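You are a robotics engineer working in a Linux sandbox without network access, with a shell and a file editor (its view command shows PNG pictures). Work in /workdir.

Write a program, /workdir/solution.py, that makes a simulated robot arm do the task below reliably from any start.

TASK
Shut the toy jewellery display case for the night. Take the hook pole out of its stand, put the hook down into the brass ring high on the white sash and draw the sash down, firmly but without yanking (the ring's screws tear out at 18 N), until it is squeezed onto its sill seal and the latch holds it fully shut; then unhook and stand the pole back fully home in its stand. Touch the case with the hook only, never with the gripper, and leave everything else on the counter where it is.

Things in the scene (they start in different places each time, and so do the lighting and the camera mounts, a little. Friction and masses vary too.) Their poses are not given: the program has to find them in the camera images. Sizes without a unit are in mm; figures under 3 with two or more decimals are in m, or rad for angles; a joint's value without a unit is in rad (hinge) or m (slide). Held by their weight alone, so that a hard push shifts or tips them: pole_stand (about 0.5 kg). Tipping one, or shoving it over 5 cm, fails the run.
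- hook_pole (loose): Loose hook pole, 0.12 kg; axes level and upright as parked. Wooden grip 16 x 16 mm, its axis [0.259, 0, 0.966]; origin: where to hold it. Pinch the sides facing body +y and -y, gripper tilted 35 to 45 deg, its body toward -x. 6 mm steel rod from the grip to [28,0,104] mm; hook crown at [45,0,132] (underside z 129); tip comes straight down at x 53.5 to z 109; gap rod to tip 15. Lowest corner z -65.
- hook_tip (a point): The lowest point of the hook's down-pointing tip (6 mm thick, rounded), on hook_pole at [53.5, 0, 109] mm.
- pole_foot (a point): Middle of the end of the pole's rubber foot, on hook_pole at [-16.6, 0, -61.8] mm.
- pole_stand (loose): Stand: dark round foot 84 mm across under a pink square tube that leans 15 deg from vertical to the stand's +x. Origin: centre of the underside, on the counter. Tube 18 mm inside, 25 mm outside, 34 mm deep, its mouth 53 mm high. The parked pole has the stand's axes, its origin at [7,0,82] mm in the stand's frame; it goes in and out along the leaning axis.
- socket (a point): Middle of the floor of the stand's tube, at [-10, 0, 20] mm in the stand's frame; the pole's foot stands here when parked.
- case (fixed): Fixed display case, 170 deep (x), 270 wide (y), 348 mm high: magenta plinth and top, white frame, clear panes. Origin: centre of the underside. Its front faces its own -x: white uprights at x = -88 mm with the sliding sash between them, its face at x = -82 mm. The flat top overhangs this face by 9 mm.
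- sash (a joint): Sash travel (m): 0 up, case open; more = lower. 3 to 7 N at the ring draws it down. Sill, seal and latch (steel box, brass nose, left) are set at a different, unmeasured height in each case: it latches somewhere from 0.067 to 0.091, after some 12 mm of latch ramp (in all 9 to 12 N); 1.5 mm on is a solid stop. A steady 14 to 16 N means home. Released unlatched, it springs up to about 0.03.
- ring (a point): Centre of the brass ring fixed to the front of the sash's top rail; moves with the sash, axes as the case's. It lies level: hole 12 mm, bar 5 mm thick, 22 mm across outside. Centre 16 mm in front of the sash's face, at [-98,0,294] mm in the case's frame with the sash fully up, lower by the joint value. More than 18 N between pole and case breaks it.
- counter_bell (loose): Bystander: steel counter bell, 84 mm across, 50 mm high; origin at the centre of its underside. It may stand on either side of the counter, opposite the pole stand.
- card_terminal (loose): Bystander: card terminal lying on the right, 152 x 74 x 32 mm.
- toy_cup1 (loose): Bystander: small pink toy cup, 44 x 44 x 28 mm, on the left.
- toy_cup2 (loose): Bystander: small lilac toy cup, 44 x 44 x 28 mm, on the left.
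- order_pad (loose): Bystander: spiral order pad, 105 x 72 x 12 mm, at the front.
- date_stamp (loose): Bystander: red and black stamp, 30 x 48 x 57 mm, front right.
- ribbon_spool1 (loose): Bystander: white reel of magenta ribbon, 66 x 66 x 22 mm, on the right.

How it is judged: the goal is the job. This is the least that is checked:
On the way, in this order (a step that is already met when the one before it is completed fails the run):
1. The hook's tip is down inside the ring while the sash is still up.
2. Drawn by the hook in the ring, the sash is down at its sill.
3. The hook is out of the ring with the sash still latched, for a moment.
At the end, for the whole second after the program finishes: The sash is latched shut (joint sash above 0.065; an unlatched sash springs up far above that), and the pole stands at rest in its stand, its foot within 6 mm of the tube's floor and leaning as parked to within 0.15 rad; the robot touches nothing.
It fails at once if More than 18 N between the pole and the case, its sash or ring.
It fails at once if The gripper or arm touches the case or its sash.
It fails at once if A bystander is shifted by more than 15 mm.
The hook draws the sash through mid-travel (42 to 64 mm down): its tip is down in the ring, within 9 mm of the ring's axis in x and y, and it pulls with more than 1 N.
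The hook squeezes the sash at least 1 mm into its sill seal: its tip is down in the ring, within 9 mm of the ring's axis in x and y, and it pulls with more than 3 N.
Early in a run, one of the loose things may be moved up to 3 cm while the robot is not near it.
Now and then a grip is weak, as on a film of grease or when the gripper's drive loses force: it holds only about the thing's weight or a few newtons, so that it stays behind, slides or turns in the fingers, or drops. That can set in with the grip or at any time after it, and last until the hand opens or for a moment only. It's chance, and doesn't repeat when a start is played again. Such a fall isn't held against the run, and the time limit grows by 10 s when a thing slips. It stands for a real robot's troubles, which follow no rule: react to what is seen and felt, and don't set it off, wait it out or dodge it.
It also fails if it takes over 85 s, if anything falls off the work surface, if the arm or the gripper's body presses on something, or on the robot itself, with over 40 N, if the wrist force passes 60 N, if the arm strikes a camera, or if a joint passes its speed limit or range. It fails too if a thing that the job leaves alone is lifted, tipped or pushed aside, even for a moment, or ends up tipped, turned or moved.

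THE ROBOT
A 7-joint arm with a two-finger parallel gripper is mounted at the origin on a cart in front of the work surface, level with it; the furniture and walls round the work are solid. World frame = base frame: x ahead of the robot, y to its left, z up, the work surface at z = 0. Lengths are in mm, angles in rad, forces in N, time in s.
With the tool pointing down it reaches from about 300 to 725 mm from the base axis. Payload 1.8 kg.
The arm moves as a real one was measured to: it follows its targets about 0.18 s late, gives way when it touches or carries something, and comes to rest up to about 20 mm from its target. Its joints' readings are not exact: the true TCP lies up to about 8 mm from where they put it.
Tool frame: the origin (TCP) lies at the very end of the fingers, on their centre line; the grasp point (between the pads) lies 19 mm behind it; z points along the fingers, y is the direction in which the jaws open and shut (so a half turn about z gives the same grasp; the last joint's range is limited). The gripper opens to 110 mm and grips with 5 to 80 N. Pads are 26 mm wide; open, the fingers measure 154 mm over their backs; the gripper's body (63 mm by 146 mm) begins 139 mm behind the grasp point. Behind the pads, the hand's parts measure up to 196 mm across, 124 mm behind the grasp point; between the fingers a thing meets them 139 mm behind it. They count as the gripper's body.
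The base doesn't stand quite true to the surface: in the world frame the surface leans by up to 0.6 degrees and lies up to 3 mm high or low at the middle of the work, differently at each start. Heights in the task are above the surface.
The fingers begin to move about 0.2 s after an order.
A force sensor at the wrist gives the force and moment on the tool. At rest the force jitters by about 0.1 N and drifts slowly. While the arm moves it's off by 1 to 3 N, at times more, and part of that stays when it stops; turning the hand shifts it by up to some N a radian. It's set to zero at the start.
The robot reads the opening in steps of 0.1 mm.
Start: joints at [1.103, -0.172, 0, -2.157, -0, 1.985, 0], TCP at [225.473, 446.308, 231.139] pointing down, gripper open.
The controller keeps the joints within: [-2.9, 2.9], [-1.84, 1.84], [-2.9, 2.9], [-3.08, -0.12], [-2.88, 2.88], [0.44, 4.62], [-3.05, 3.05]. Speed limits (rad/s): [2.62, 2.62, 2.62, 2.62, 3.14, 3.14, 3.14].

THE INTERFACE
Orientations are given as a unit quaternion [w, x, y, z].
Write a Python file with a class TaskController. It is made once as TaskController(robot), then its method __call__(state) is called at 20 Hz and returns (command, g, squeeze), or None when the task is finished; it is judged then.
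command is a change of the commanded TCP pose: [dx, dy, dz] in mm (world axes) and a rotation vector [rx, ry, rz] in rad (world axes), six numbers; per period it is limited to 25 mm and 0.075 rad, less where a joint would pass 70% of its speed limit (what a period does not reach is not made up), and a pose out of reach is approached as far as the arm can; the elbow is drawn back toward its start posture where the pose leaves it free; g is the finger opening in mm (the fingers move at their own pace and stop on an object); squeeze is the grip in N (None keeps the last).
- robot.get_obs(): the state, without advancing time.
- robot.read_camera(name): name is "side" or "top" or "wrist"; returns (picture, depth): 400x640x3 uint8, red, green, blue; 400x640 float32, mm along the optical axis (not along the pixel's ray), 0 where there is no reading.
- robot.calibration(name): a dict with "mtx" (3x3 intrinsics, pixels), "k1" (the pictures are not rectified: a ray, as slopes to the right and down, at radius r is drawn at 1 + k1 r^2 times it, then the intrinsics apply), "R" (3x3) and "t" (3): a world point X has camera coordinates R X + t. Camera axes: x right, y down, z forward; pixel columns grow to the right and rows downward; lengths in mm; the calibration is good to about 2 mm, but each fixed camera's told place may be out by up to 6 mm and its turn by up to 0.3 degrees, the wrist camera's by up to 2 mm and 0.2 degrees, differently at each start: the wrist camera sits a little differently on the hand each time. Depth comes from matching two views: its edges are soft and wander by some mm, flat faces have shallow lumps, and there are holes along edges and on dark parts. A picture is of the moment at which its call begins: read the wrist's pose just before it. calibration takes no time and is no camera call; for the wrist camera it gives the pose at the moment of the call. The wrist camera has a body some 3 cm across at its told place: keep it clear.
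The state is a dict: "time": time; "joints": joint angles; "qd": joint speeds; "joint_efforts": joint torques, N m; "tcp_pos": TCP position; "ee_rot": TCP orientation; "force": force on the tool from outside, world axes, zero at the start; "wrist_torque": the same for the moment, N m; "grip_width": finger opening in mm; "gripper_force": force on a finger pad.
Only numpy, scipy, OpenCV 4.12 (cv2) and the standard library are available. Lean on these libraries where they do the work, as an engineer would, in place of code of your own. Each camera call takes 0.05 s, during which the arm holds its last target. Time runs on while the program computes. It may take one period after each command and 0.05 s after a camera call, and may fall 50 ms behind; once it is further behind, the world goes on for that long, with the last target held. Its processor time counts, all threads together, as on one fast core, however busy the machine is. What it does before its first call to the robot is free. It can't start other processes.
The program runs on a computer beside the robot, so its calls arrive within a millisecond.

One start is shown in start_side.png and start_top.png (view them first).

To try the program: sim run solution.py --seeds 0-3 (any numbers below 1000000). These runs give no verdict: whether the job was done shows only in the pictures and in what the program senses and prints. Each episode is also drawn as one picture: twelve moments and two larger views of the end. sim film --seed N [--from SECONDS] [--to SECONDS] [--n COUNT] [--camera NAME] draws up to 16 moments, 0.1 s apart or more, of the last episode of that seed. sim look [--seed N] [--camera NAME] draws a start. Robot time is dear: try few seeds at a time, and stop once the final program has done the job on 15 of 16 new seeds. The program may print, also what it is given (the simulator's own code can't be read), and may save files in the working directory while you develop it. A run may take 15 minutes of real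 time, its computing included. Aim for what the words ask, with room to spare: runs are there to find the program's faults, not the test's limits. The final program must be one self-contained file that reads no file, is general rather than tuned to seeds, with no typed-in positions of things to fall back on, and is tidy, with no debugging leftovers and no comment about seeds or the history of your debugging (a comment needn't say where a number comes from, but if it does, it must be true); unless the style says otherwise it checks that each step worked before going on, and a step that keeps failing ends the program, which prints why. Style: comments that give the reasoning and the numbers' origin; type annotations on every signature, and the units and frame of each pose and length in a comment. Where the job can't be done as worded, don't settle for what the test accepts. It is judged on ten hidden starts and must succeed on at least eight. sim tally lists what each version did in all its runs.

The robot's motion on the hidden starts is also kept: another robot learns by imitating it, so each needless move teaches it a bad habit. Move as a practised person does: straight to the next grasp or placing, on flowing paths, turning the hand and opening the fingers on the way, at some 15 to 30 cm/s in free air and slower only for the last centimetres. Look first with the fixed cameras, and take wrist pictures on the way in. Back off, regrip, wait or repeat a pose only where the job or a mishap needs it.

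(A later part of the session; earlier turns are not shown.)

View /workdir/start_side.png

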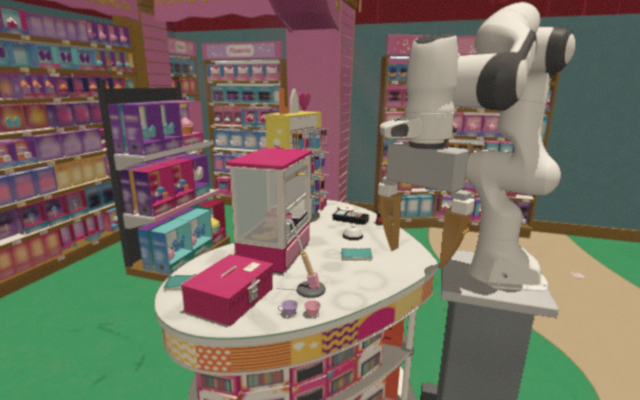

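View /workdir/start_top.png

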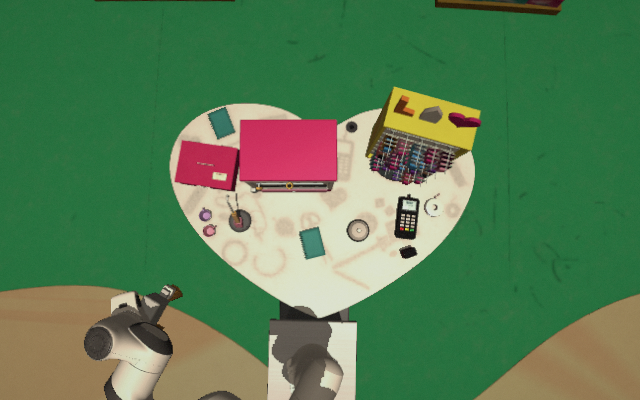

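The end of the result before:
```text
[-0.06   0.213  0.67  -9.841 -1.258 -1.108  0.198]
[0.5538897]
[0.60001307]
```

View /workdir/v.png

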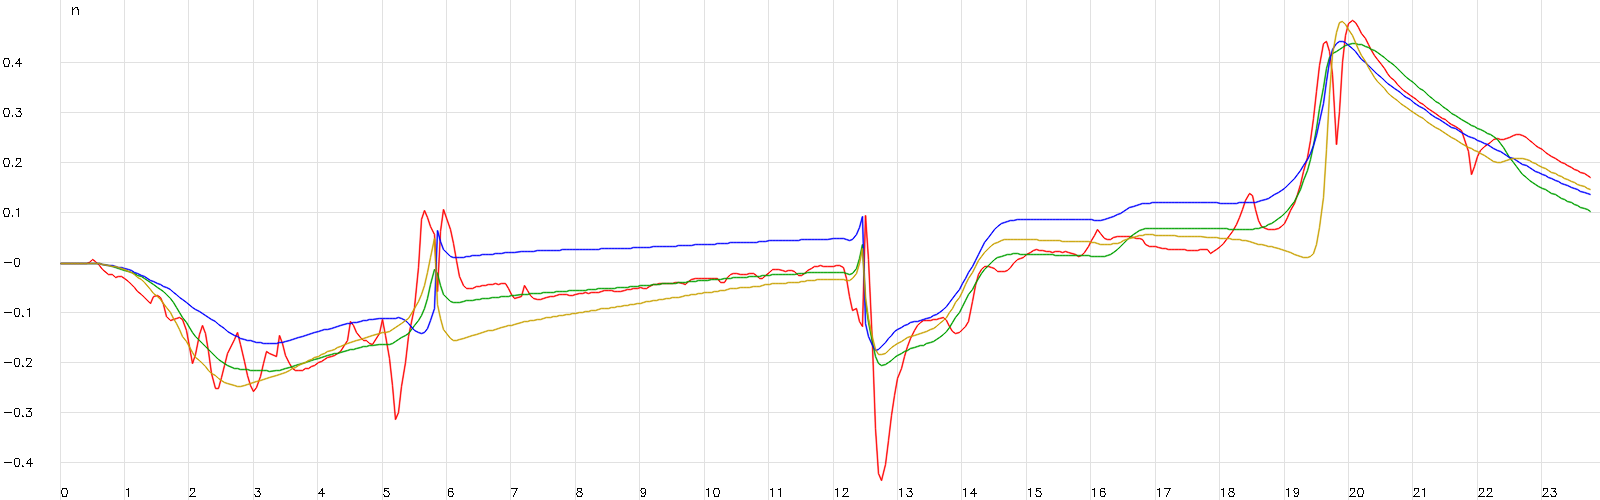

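```bash
cd /workdir; cat >> kin.py <<'E'
VM=np.array([2.62]*4+[3.14]*3)*.7*.05
def iksim(dP,dR,k,q=q0,lam=0):
    q=q.copy();o=[];Ps=[]
    for dp,dr in zip(dP,dR):
        p,R,J=fk(q);Rt=Ro.from_rotvec(dr).as_matrix()@R;pt=p+dp;qs=q.copy()
        Ji=np.linalg.pinv(J);q=q+Ji@np.r_[dp,dr]+.05*(np.eye(7)-Ji@J)@(k*(q0-q))
        p,R,J=fk(q);q=q+np.linalg.pinv(J)@np.r_[pt-p,Ro.from_matrix(Rt@R.T).as_rotvec()]
        f=np.abs((q-qs)/VM).max()
        if f>1:q=qs+(q-qs)/f
        o.append(q)
    return np.array(o)
E
cat > fit2.py <<'E'
exec(open('fitik.py').read().split('# null')[0])
dP=np.diff(np.vstack([P[:1],P]),axis=0);dR=np.vstack([[0,0,0],(Q[1:]*Q[:-1].inv()).as_rotvec()])
def res(k):
    qs=kin.iksim(dP,dR,k);return np.stack([np.interp(t-.23,t,qs[:,j]) for j in range(7)],1)-q
for k in ([0,.6,.6,.6,.6,.6,0],[0,0,.6,0,.6,0,0],[0,0,.6,0,0,0,0],[0,0,.6,0,.3,0,0]): print(k,res(np.array(k)).std())
r=least_squares(lambda k:res(k).ravel(),[0,.6,.6,.6,.6,.6,0],max_nfev=12,diff_step=1e-3);print(r.x.round(3),r.fun.std())
plot.panels(t,[('res',res(r.x)),('q',q)],H=500)
E
time python3 fit2.py
```

View /workdir/v.png

```text
[0, 0.6, 0.6, 0.6, 0.6, 0.6, 0] 0.32326278479306536
[0, 0, 0.6, 0, 0.6, 0, 0] 0.343948279394934
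[0, 0, 0.6, 0, 0, 0, 0] 0.37971379029141544
[0, 0, 0.6, 0, 0.3, 0, 0] 0.3368418827450354
[-0.048  1.056  0.739  5.821  0.416  0.134  0.473] 0.02035598044554047

real	0m48.356s
user	0m49.544s
sys	0m0.311s
```

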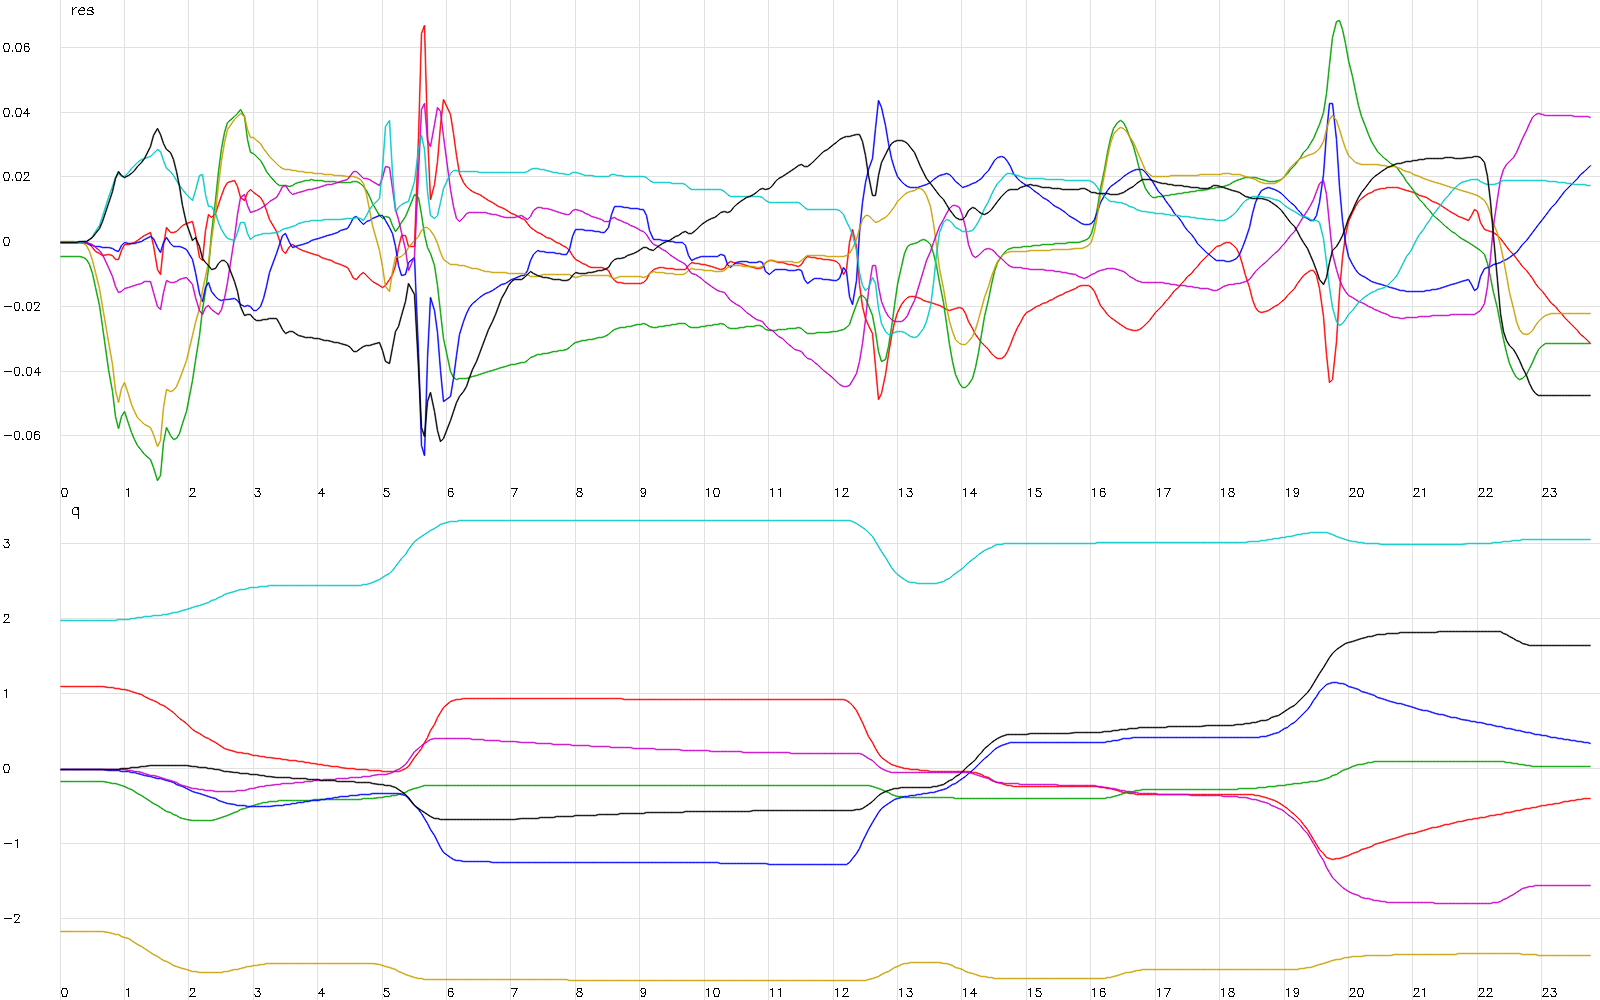

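```bash
cd /workdir; cat > t3.py <<'E'
import pickle,glob,numpy as np,cv2
log,pics=pickle.load(open(sorted(glob.glob('data/e_*'))[-1],'rb'))
W={p[1]:p for p in pics if p[0]=='wrist'}
def crop(tag,u0,u1,v0,v1,k,lo,hi):
    rgb,dep=W[tag][4:];d=cv2.applyColorMap(np.clip((dep-lo)/(hi-lo)*255,0,255).astype('u1'),cv2.COLORMAP_TURBO);d[dep==0]=0
    return np.hstack([cv2.resize(a[v0:v1,u0:u1],None,fx=k,fy=k,interpolation=cv2.INTER_NEAREST) for a in (rgb[...,::-1],d)])
a=np.hstack([crop('near2',280,390,0,300,4,120,350),crop('far',290,390,40,220,6,150,450)[:1080].copy() if 0 else cv2.copyMakeBorder(crop('far',300,380,40,220,6,150,450),0,120,0,0,0)])
b=np.hstack([crop('ring',285,375,45,125,5,130,250),crop('ring',500,640,160,320,3,130,400)[:400]])
b=cv2.copyMakeBorder(b,0,0,0,a.shape[1]-b.shape[1],0)
cv2.imwrite('v.png',np.vstack([a,b]))
E
python3 t3.py
```

View /workdir/v.png

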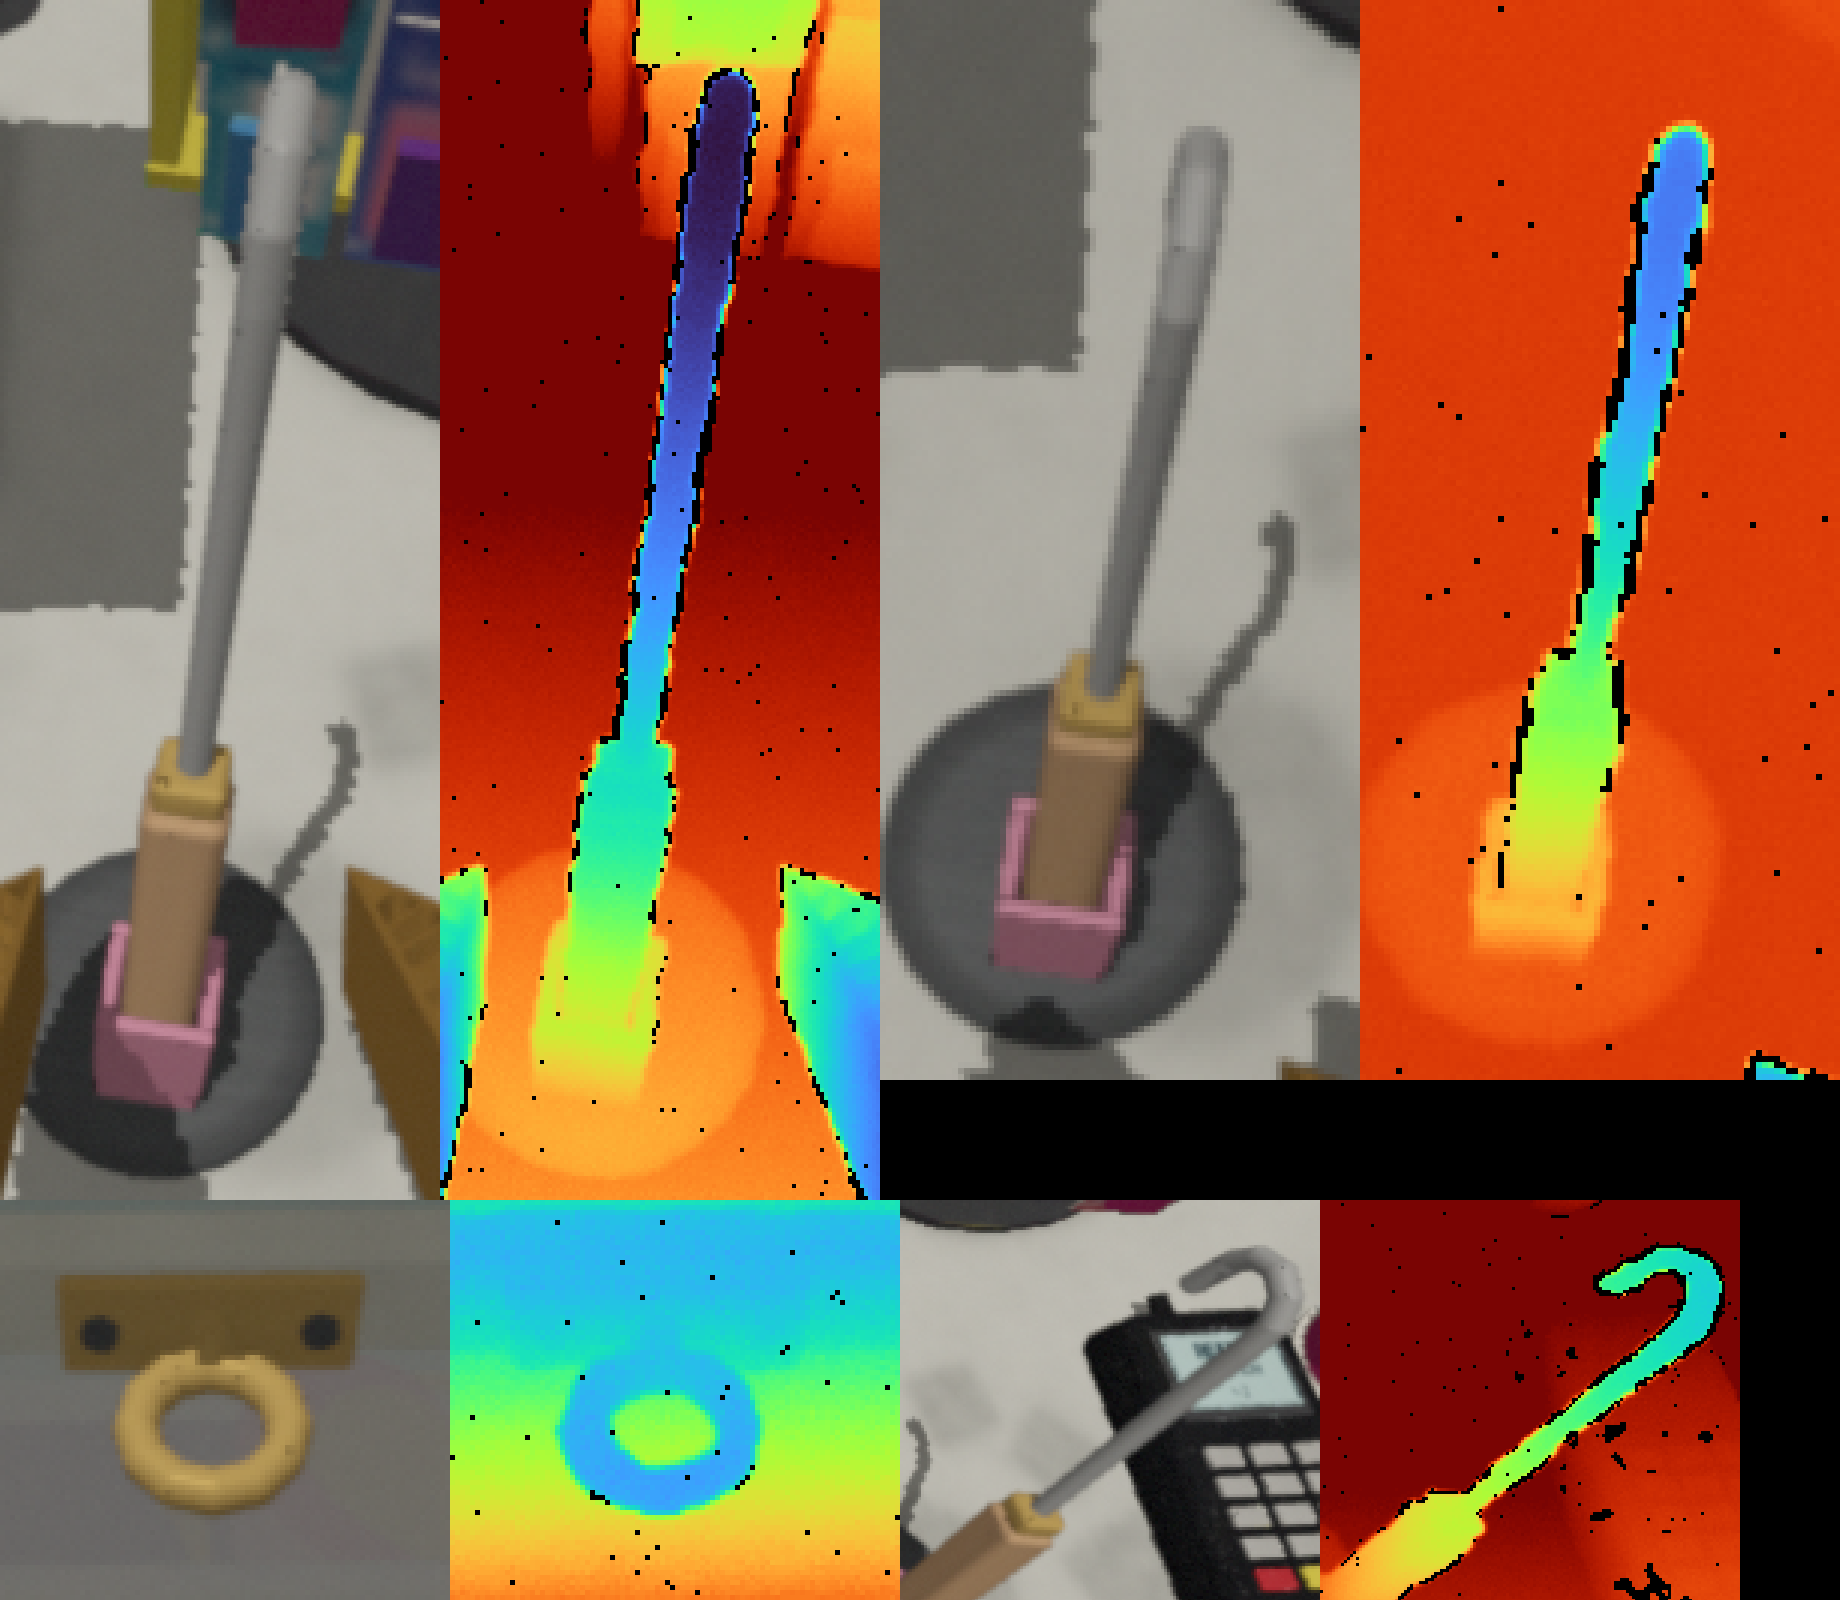

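```bash
cd /workdir; cat > util.py <<'E'
import pickle,glob,numpy as np,cv2
from scipy.spatial.transform import Rotation as Ro
def cloud(dep,c):
    v,u=np.mgrid[:400,:640]
    p=cv2.undistortPoints(np.stack([u,v],-1).reshape(-1,1,2).astype('f8'),c['mtx'],np.array([c['k1'],0,0,0])).reshape(400,640,2)
    X=np.dstack([p,np.ones((400,640))])*dep[...,None]
    return (X-c['t'])@c['R']
def scat(P,C,x0,x1,z0,z1,k):
    im=np.full((int((z1-z0)*k),int((x1-x0)*k),3),255,'u1')
    for g in range(int(np.ceil(x0/10)*10),int(x1),10): cv2.line(im,(int((g-x0)*k),0),(int((g-x0)*k),9999),(220,)*3);cv2.putText(im,str(g),(int((g-x0)*k),10),0,.3,(0,0,0))
    for g in range(int(np.ceil(z0/10)*10),int(z1),10): cv2.line(im,(0,int((z1-g)*k)),(9999,int((z1-g)*k)),(220,)*3);cv2.putText(im,str(g),(0,int((z1-g)*k)),0,.3,(0,0,0))
    for p,c in zip(P,C): cv2.circle(im,(int((p[0]-x0)*k),int((z1-p[1])*k)),1,tuple(int(a) for a in c[::-1]),-1)
    return im
E
cat > t4.py <<'E'
from util import *
log,pics=pickle.load(open(sorted(glob.glob('data/e_*'))[-1],'rb'))
W={p[1]:p for p in pics if p[0]=='wrist'}
o=[]
for tag in ('far','near2','ringfar','ring'):
    _,_,st,c,rgb,dep=W[tag];X=cloud(dep,c)
    m=(dep>0)&(abs(X[...,2])<12)&(rgb.min(2)>150);A=np.c_[X[m][:,:2]-[512,-156],np.ones(m.sum())];pl=np.linalg.lstsq(A,X[m][:,2],rcond=None)[0];print(tag,pl,(A@pl-X[m][:,2]).std())
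    P=Ro.from_euler('z',np.radians(-11)).inv().apply(X.reshape(-1,3)-[512,-156,0]);m=(dep.ravel()>0)&(abs(P[:,1])<(15))&(P[:,0]>-50)&(P[:,0]<90)
    C=rgb.reshape(-1,3)
    m2=(dep.ravel()>0)&(abs(P[:,1])<50)&(P[:,0]>-50)&(P[:,0]<90)&(P[:,2]>6)
    o.append(np.vstack([scat(P[m][:,[0,2]],C[m],-50,70,-5,225,4),scat(P[m2][:,[0,1]],C[m2],-50,70,-45,45,4)]))
cv2.imwrite('v.png',np.hstack(o))
for tag in ('ringfar','ring'):
    _,_,st,c,rgb,dep=W[tag];X=cloud(dep,c);h=cv2.cvtColor(rgb,cv2.COLOR_RGB2HSV)
    m=(X[...,2]>280)&(h[...,1]>90)&(h[...,2]>140)&(h[...,0]<30)&(dep>0)&(X[...,0]>600);print(np.percentile(X[m],[2,50,98],axis=0),np.median(h[m],0))
E
python3 t4.py
```

View /workdir/v.png

```text
far [ 5.55719358e-03 -9.62089631e-03  6.69811535e+00] 0.9978030320830547
near2 [ 6.28745258e-03 -5.57867480e-03  6.08117826e+00] 0.8424817956483365
ringfar [ 6.59842977e-03 -7.38580488e-03  9.24493542e+00] 0.9224526769860542
ring [ 6.81577973e-03 -7.59388281e-03  8.98351056e+00] 0.9315685391130882
[[626.22099221  31.5298893  282.53861139]
 [634.85951227  41.75641049 285.52535924]
 [644.5055815   50.59444374 286.63070238]] [ 20. 136. 169.]
[[626.12747211  30.7768458  281.95973288]
 [634.95513656  41.35307657 285.21465157]
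 [644.03485903  50.05314722 286.55720856]] [ 21. 135. 174.]
```

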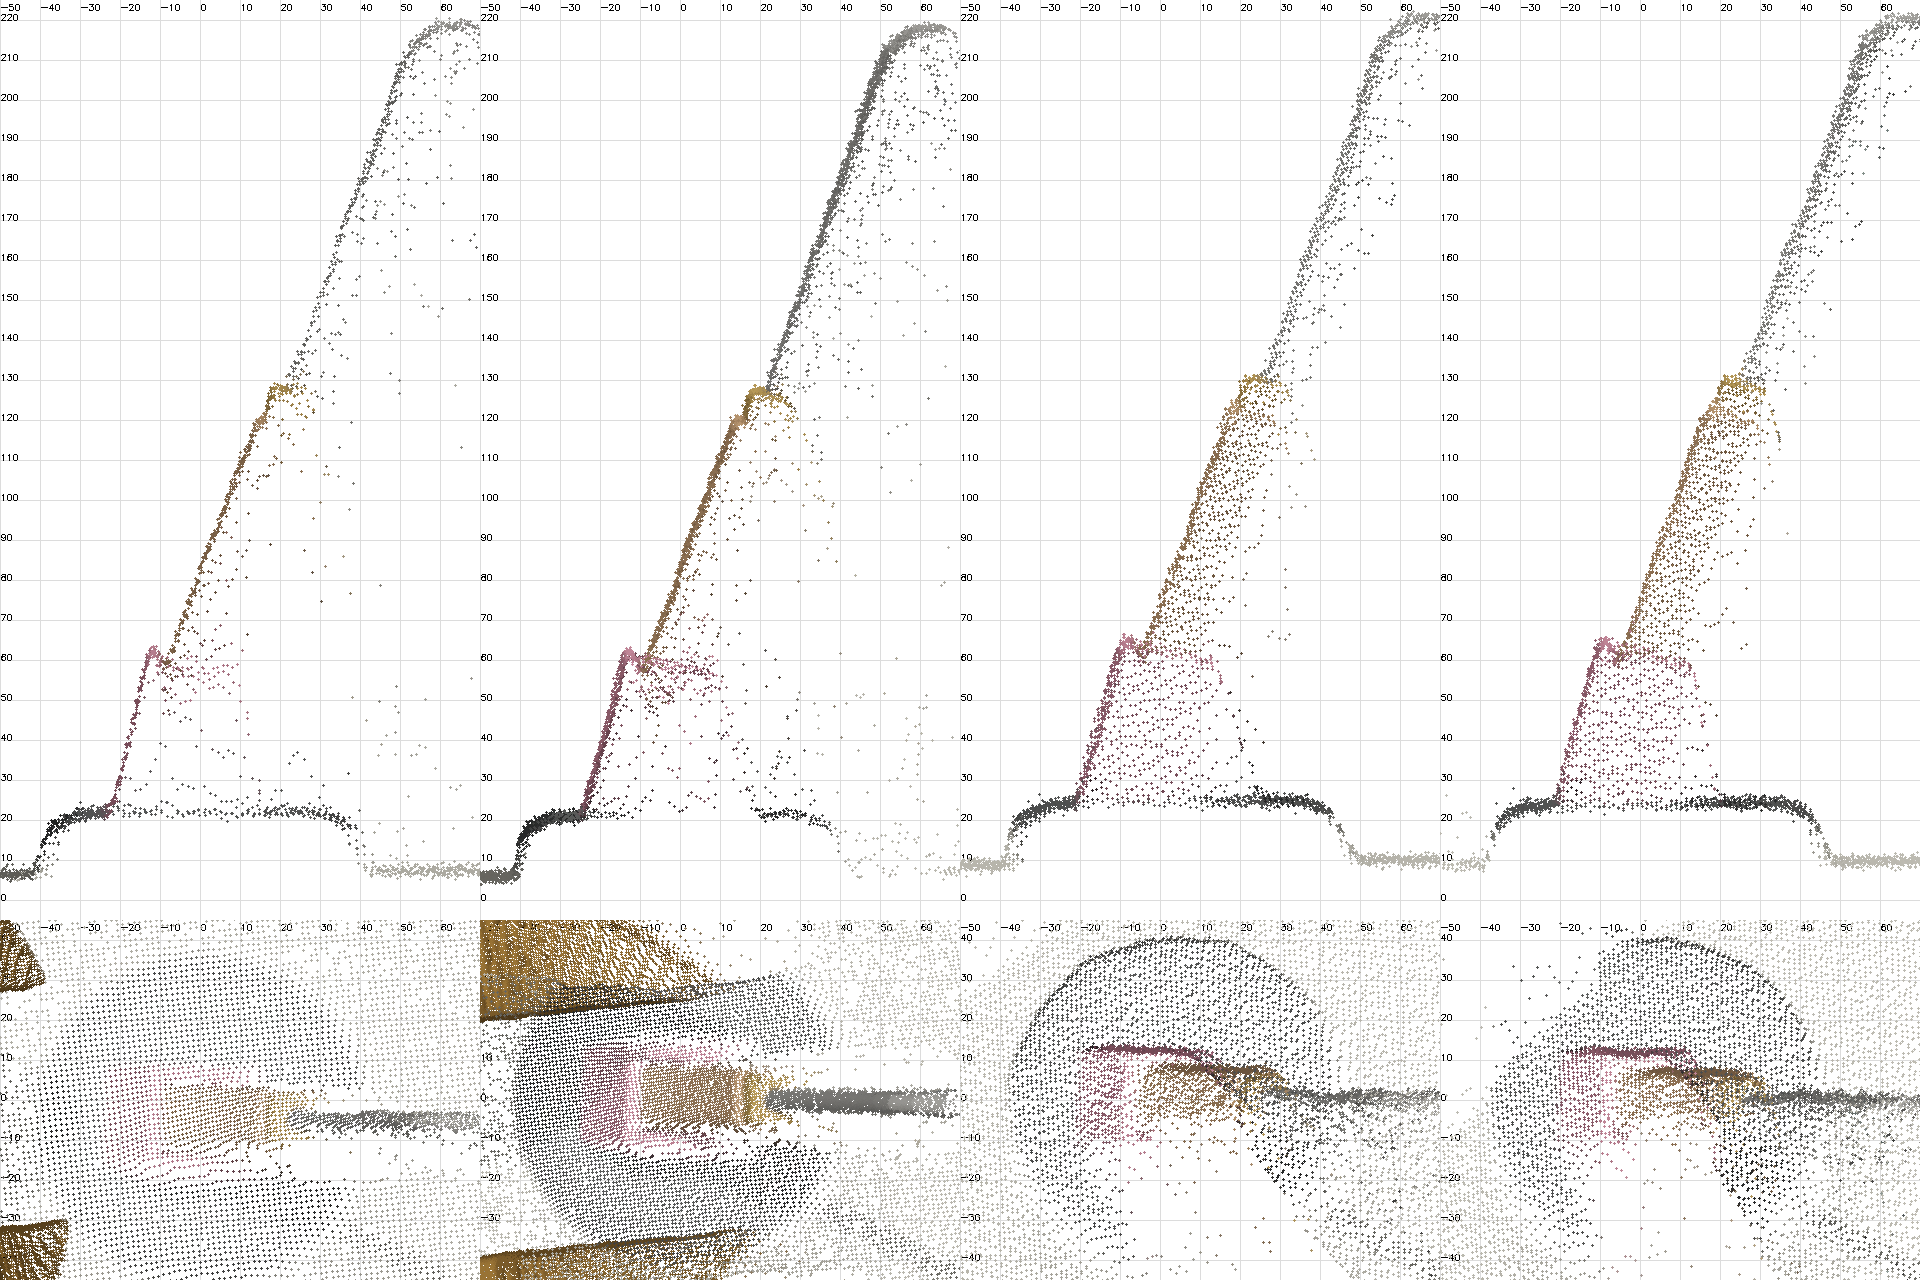

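```bash
cd /workdir; cat > t5.py <<'E'
exec(open('fitik.py').read().split('# null')[0])
tau=g('joint_efforts')
def greg(qi):
    F=kin.frames(qi);Y=np.zeros((7,28))
    for l in range(7):
        for j in range(l+1):
            z=F[j][:3,2];Y[j,4*l]=np.cross(z,(F[l][:3,3]-F[j][:3,3])/1e3)[2]*9.81
            for a in range(3): Y[j,4*l+1+a]=np.cross(z,F[l][:3,a])[2]*9.81
    return Y
Y=np.array([greg(x) for x in q]);S=np.array([np.c_[np.diag(np.tanh(v/.02)),np.diag(v)] for v in qd])
A=np.concatenate([Y,S],2).reshape(-1,42);x=np.linalg.solve(A.T@A+1e-3*np.eye(42),A.T@tau.ravel());print(x[28:].round(2),(A@x-tau.ravel()).reshape(-1,7).std(0))
r=tau-Y@x[:28]
plot.panels(t,[('tau%d'%(j+1),np.c_[r[:,j],np.tanh(qd[:,j]/.05)]) for j in range(7)],H=240)
E
python3 t5.py
```

View /workdir/v.png

```text
[ 0.91  1.01  0.95  1.19  0.85  0.4   0.55  0.    0.94 -0.21 -0.02  0.01
  0.12 -0.08] [0.53634915 0.57405065 0.55235455 0.63327013 0.30006845 0.23806103
 0.19168571]
```

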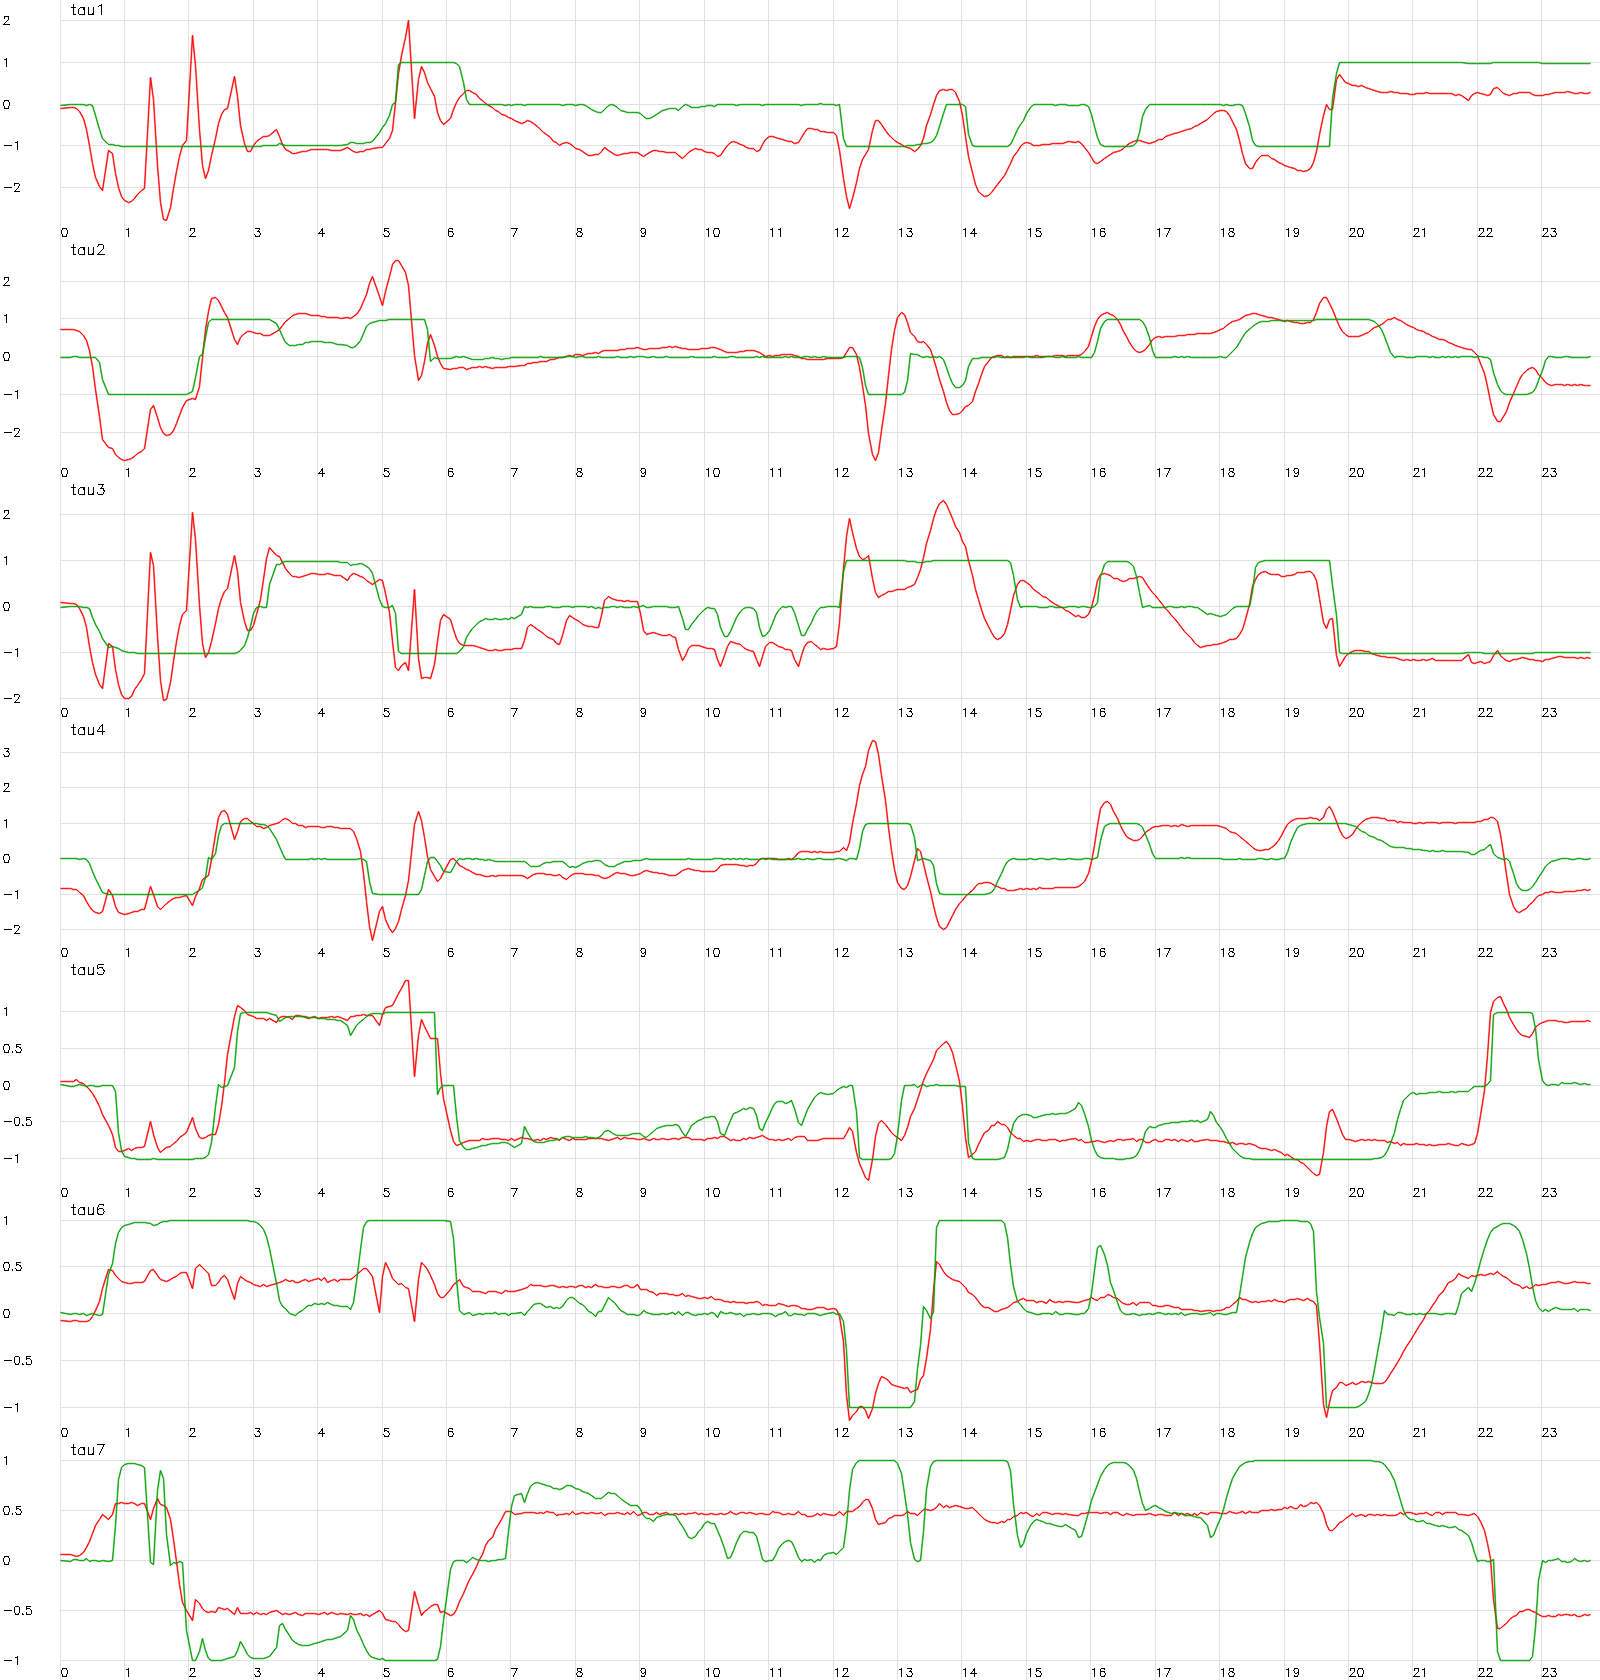

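```bash
cd /workdir; cat > armsim.py <<'E'
import numpy as np,kin
from scipy.spatial.transform import Rotation as Ro
MS=[4.97,.65,3.23,3.59,1.23,1.67,1.9]
CM=np.array([[.004,.002,-.05],[-.003,-.029,.003],[.028,.039,-.067],[-.053,.104,.027],[-.012,.041,-.038],[.06,-.014,-.011],[0,0,.14]])
IN=[.01,.01,.02,.02,.02,.004,.01]
def mass(q):
    F=kin.frames(q);M=np.eye(7)*.1;Z=np.array([f[:3,2] for f in F]);O=np.array([f[:3,3] for f in F])/1e3
    for l in range(7):
        c=O[l]+F[l][:3,:3]@CM[l];Jv=np.zeros((7,3));Jv[:l+1]=np.cross(Z[:l+1],c-O[:l+1]);Jw=Z.copy();Jw[l+1:]=0
        M+=MS[l]*Jv@Jv.T+IN[l]*Jw@Jw.T
    return M
PAR=dict(kq=np.array([40,30,50,25,35,25,10.]),dq=np.array([4,6,5,5,3,2,1.]),kx=np.array([400,15.]),dx=np.array([37,2.]),f=np.array([.8,1,.9,1,.85,.5,.5]),off=241.,delay=2,kn=np.array([0,1.05,.74,5.8,.42,.13,.47]))
class Arm:
    def __init__(s,q=kin.q0,**par):
        s.__dict__.update(PAR);s.__dict__.update(par);s.q=q.copy();s.qc=q.copy();s.v=np.zeros(7);s.t=0;s.hist=[q.copy()]*40;s.fr=np.zeros(7);s.ext=None;s.F=np.zeros(3)
    def step(s,d=None):
        q0=s.qc
        if d is not None: s.qc=kin.iksim([np.clip(d[:3],-25,25)],[d[3:]],s.kn,s.qc)[0]
        p,R,J=kin.fk(s.q);J0=J.copy();J0[:3]/=1e3;Jf=J0.copy();Jf[:3]+=np.cross(J[3:].T,-s.off/1e3*R[:,2]).T
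        K=np.diag(s.kq)+Jf.T@(np.repeat(s.kx,3)[:,None]*Jf);D=np.diag(s.dq)+Jf.T@(np.repeat(s.dx,3)[:,None]*Jf);M=mass(s.q);h=.01
        A=M+h*D+h*h*K;qs=s.q.copy();dA=np.diag(A)
        for i in range(5):
            s.hist.append(q0+(s.qc-q0)*(i+1)/5);dl=s.delay;n=int(dl);qt=s.hist[-1-n]*(1-dl+n)+s.hist[-2-n]*(dl-n)
            b=M@s.v+h*K@(qt-s.q)
            if s.ext: s.F,tq=s.ext(p+J[:3]@(s.q-qs),R);b=b+h*J0.T@np.r_[s.F,tq]
            v=s.v.copy()
            for it in range(8):
                for j in range(7):
                    r=b[j]-A[j]@v+dA[j]*v[j];v[j]=np.sign(r)*max(abs(r)-h*s.f[j],0)/dA[j]
            s.v=v;s.q=s.q+h*v
        s.hist=s.hist[-40:];s.t+=.05
    def obs(s):
        p,R,J=kin.fk(s.q)
        return dict(time=s.t,joints=s.q.copy(),qd=s.v.copy(),tcp_pos=p,ee_rot=Ro.from_matrix(R).as_quat(scalar_first=True),force=s.F.copy(),wrist_torque=np.zeros(3),grip_width=16.,gripper_force=0.)
E
cat > fit3.py <<'E'
exec(open('fitik.py').read().split('# null')[0])
import armsim
dP=np.diff(np.vstack([P[:1],P]),axis=0);dR=np.vstack([[0,0,0],(Q[1:]*Q[:-1].inv()).as_rotvec()])
def run(**par):
    a=armsim.Arm(**par);o=[]
    for i in range(len(t)):
        while a.t<t[i]-.01:a.step()
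        s=a.obs();o.append(np.r_[s['tcp_pos'],s['ee_rot'],s['joints']]);a.step(np.r_[dP[i],dR[i]])
    return np.array(o)
if __name__=='__main__':
  Pd=np.stack([np.interp(t-.23,t,P[:,k]) for k in range(3)],1)
  for par in (dict(kx=np.array([750,15.])),dict(off=0.),dict(delay=0),dict(delay=4),{}):
    o=run(**par);print(par,np.diff(o[::5,:3]-g('tcp_pos')[::5],axis=0).std(0),(o[:,7:]-q).std())
  i=np.maximum(np.arange(len(t))-5,0)
  er=lambda x:np.degrees((Ro.from_quat(x,scalar_first=True)*Q[i].inv()).as_rotvec())
  plot.panels(t,[('e%d'%k,np.c_[g('tcp_pos')[:,k]-Pd[:,k],o[:,k]-Pd[:,k]]) for k in range(3)]+[('r%d'%k,np.c_[er(g('ee_rot'))[:,k],er(o[:,3:7])[:,k]]) for k in range(3)])
E
time python3 fit3.py
```

View /workdir/v.png

```text
{'kx': array([750.,  15.])} [1.9904746  3.68504075 3.33149001] 0.077291773447963
{'off': 0.0} [1.41004476 2.47100983 1.75490175] 0.07671111999216952
{'delay': 0} [1.57720406 2.63187465 1.91926151] 0.07889925902482856
{'delay': 4} [0.98875782 1.35146665 1.15602002] 0.07491908018298499
{} [1.24536619 1.94039377 1.5093144 ] 0.07672419876358758

real	0m10.377s
user	0m10.830s
sys	0m0.215s
```

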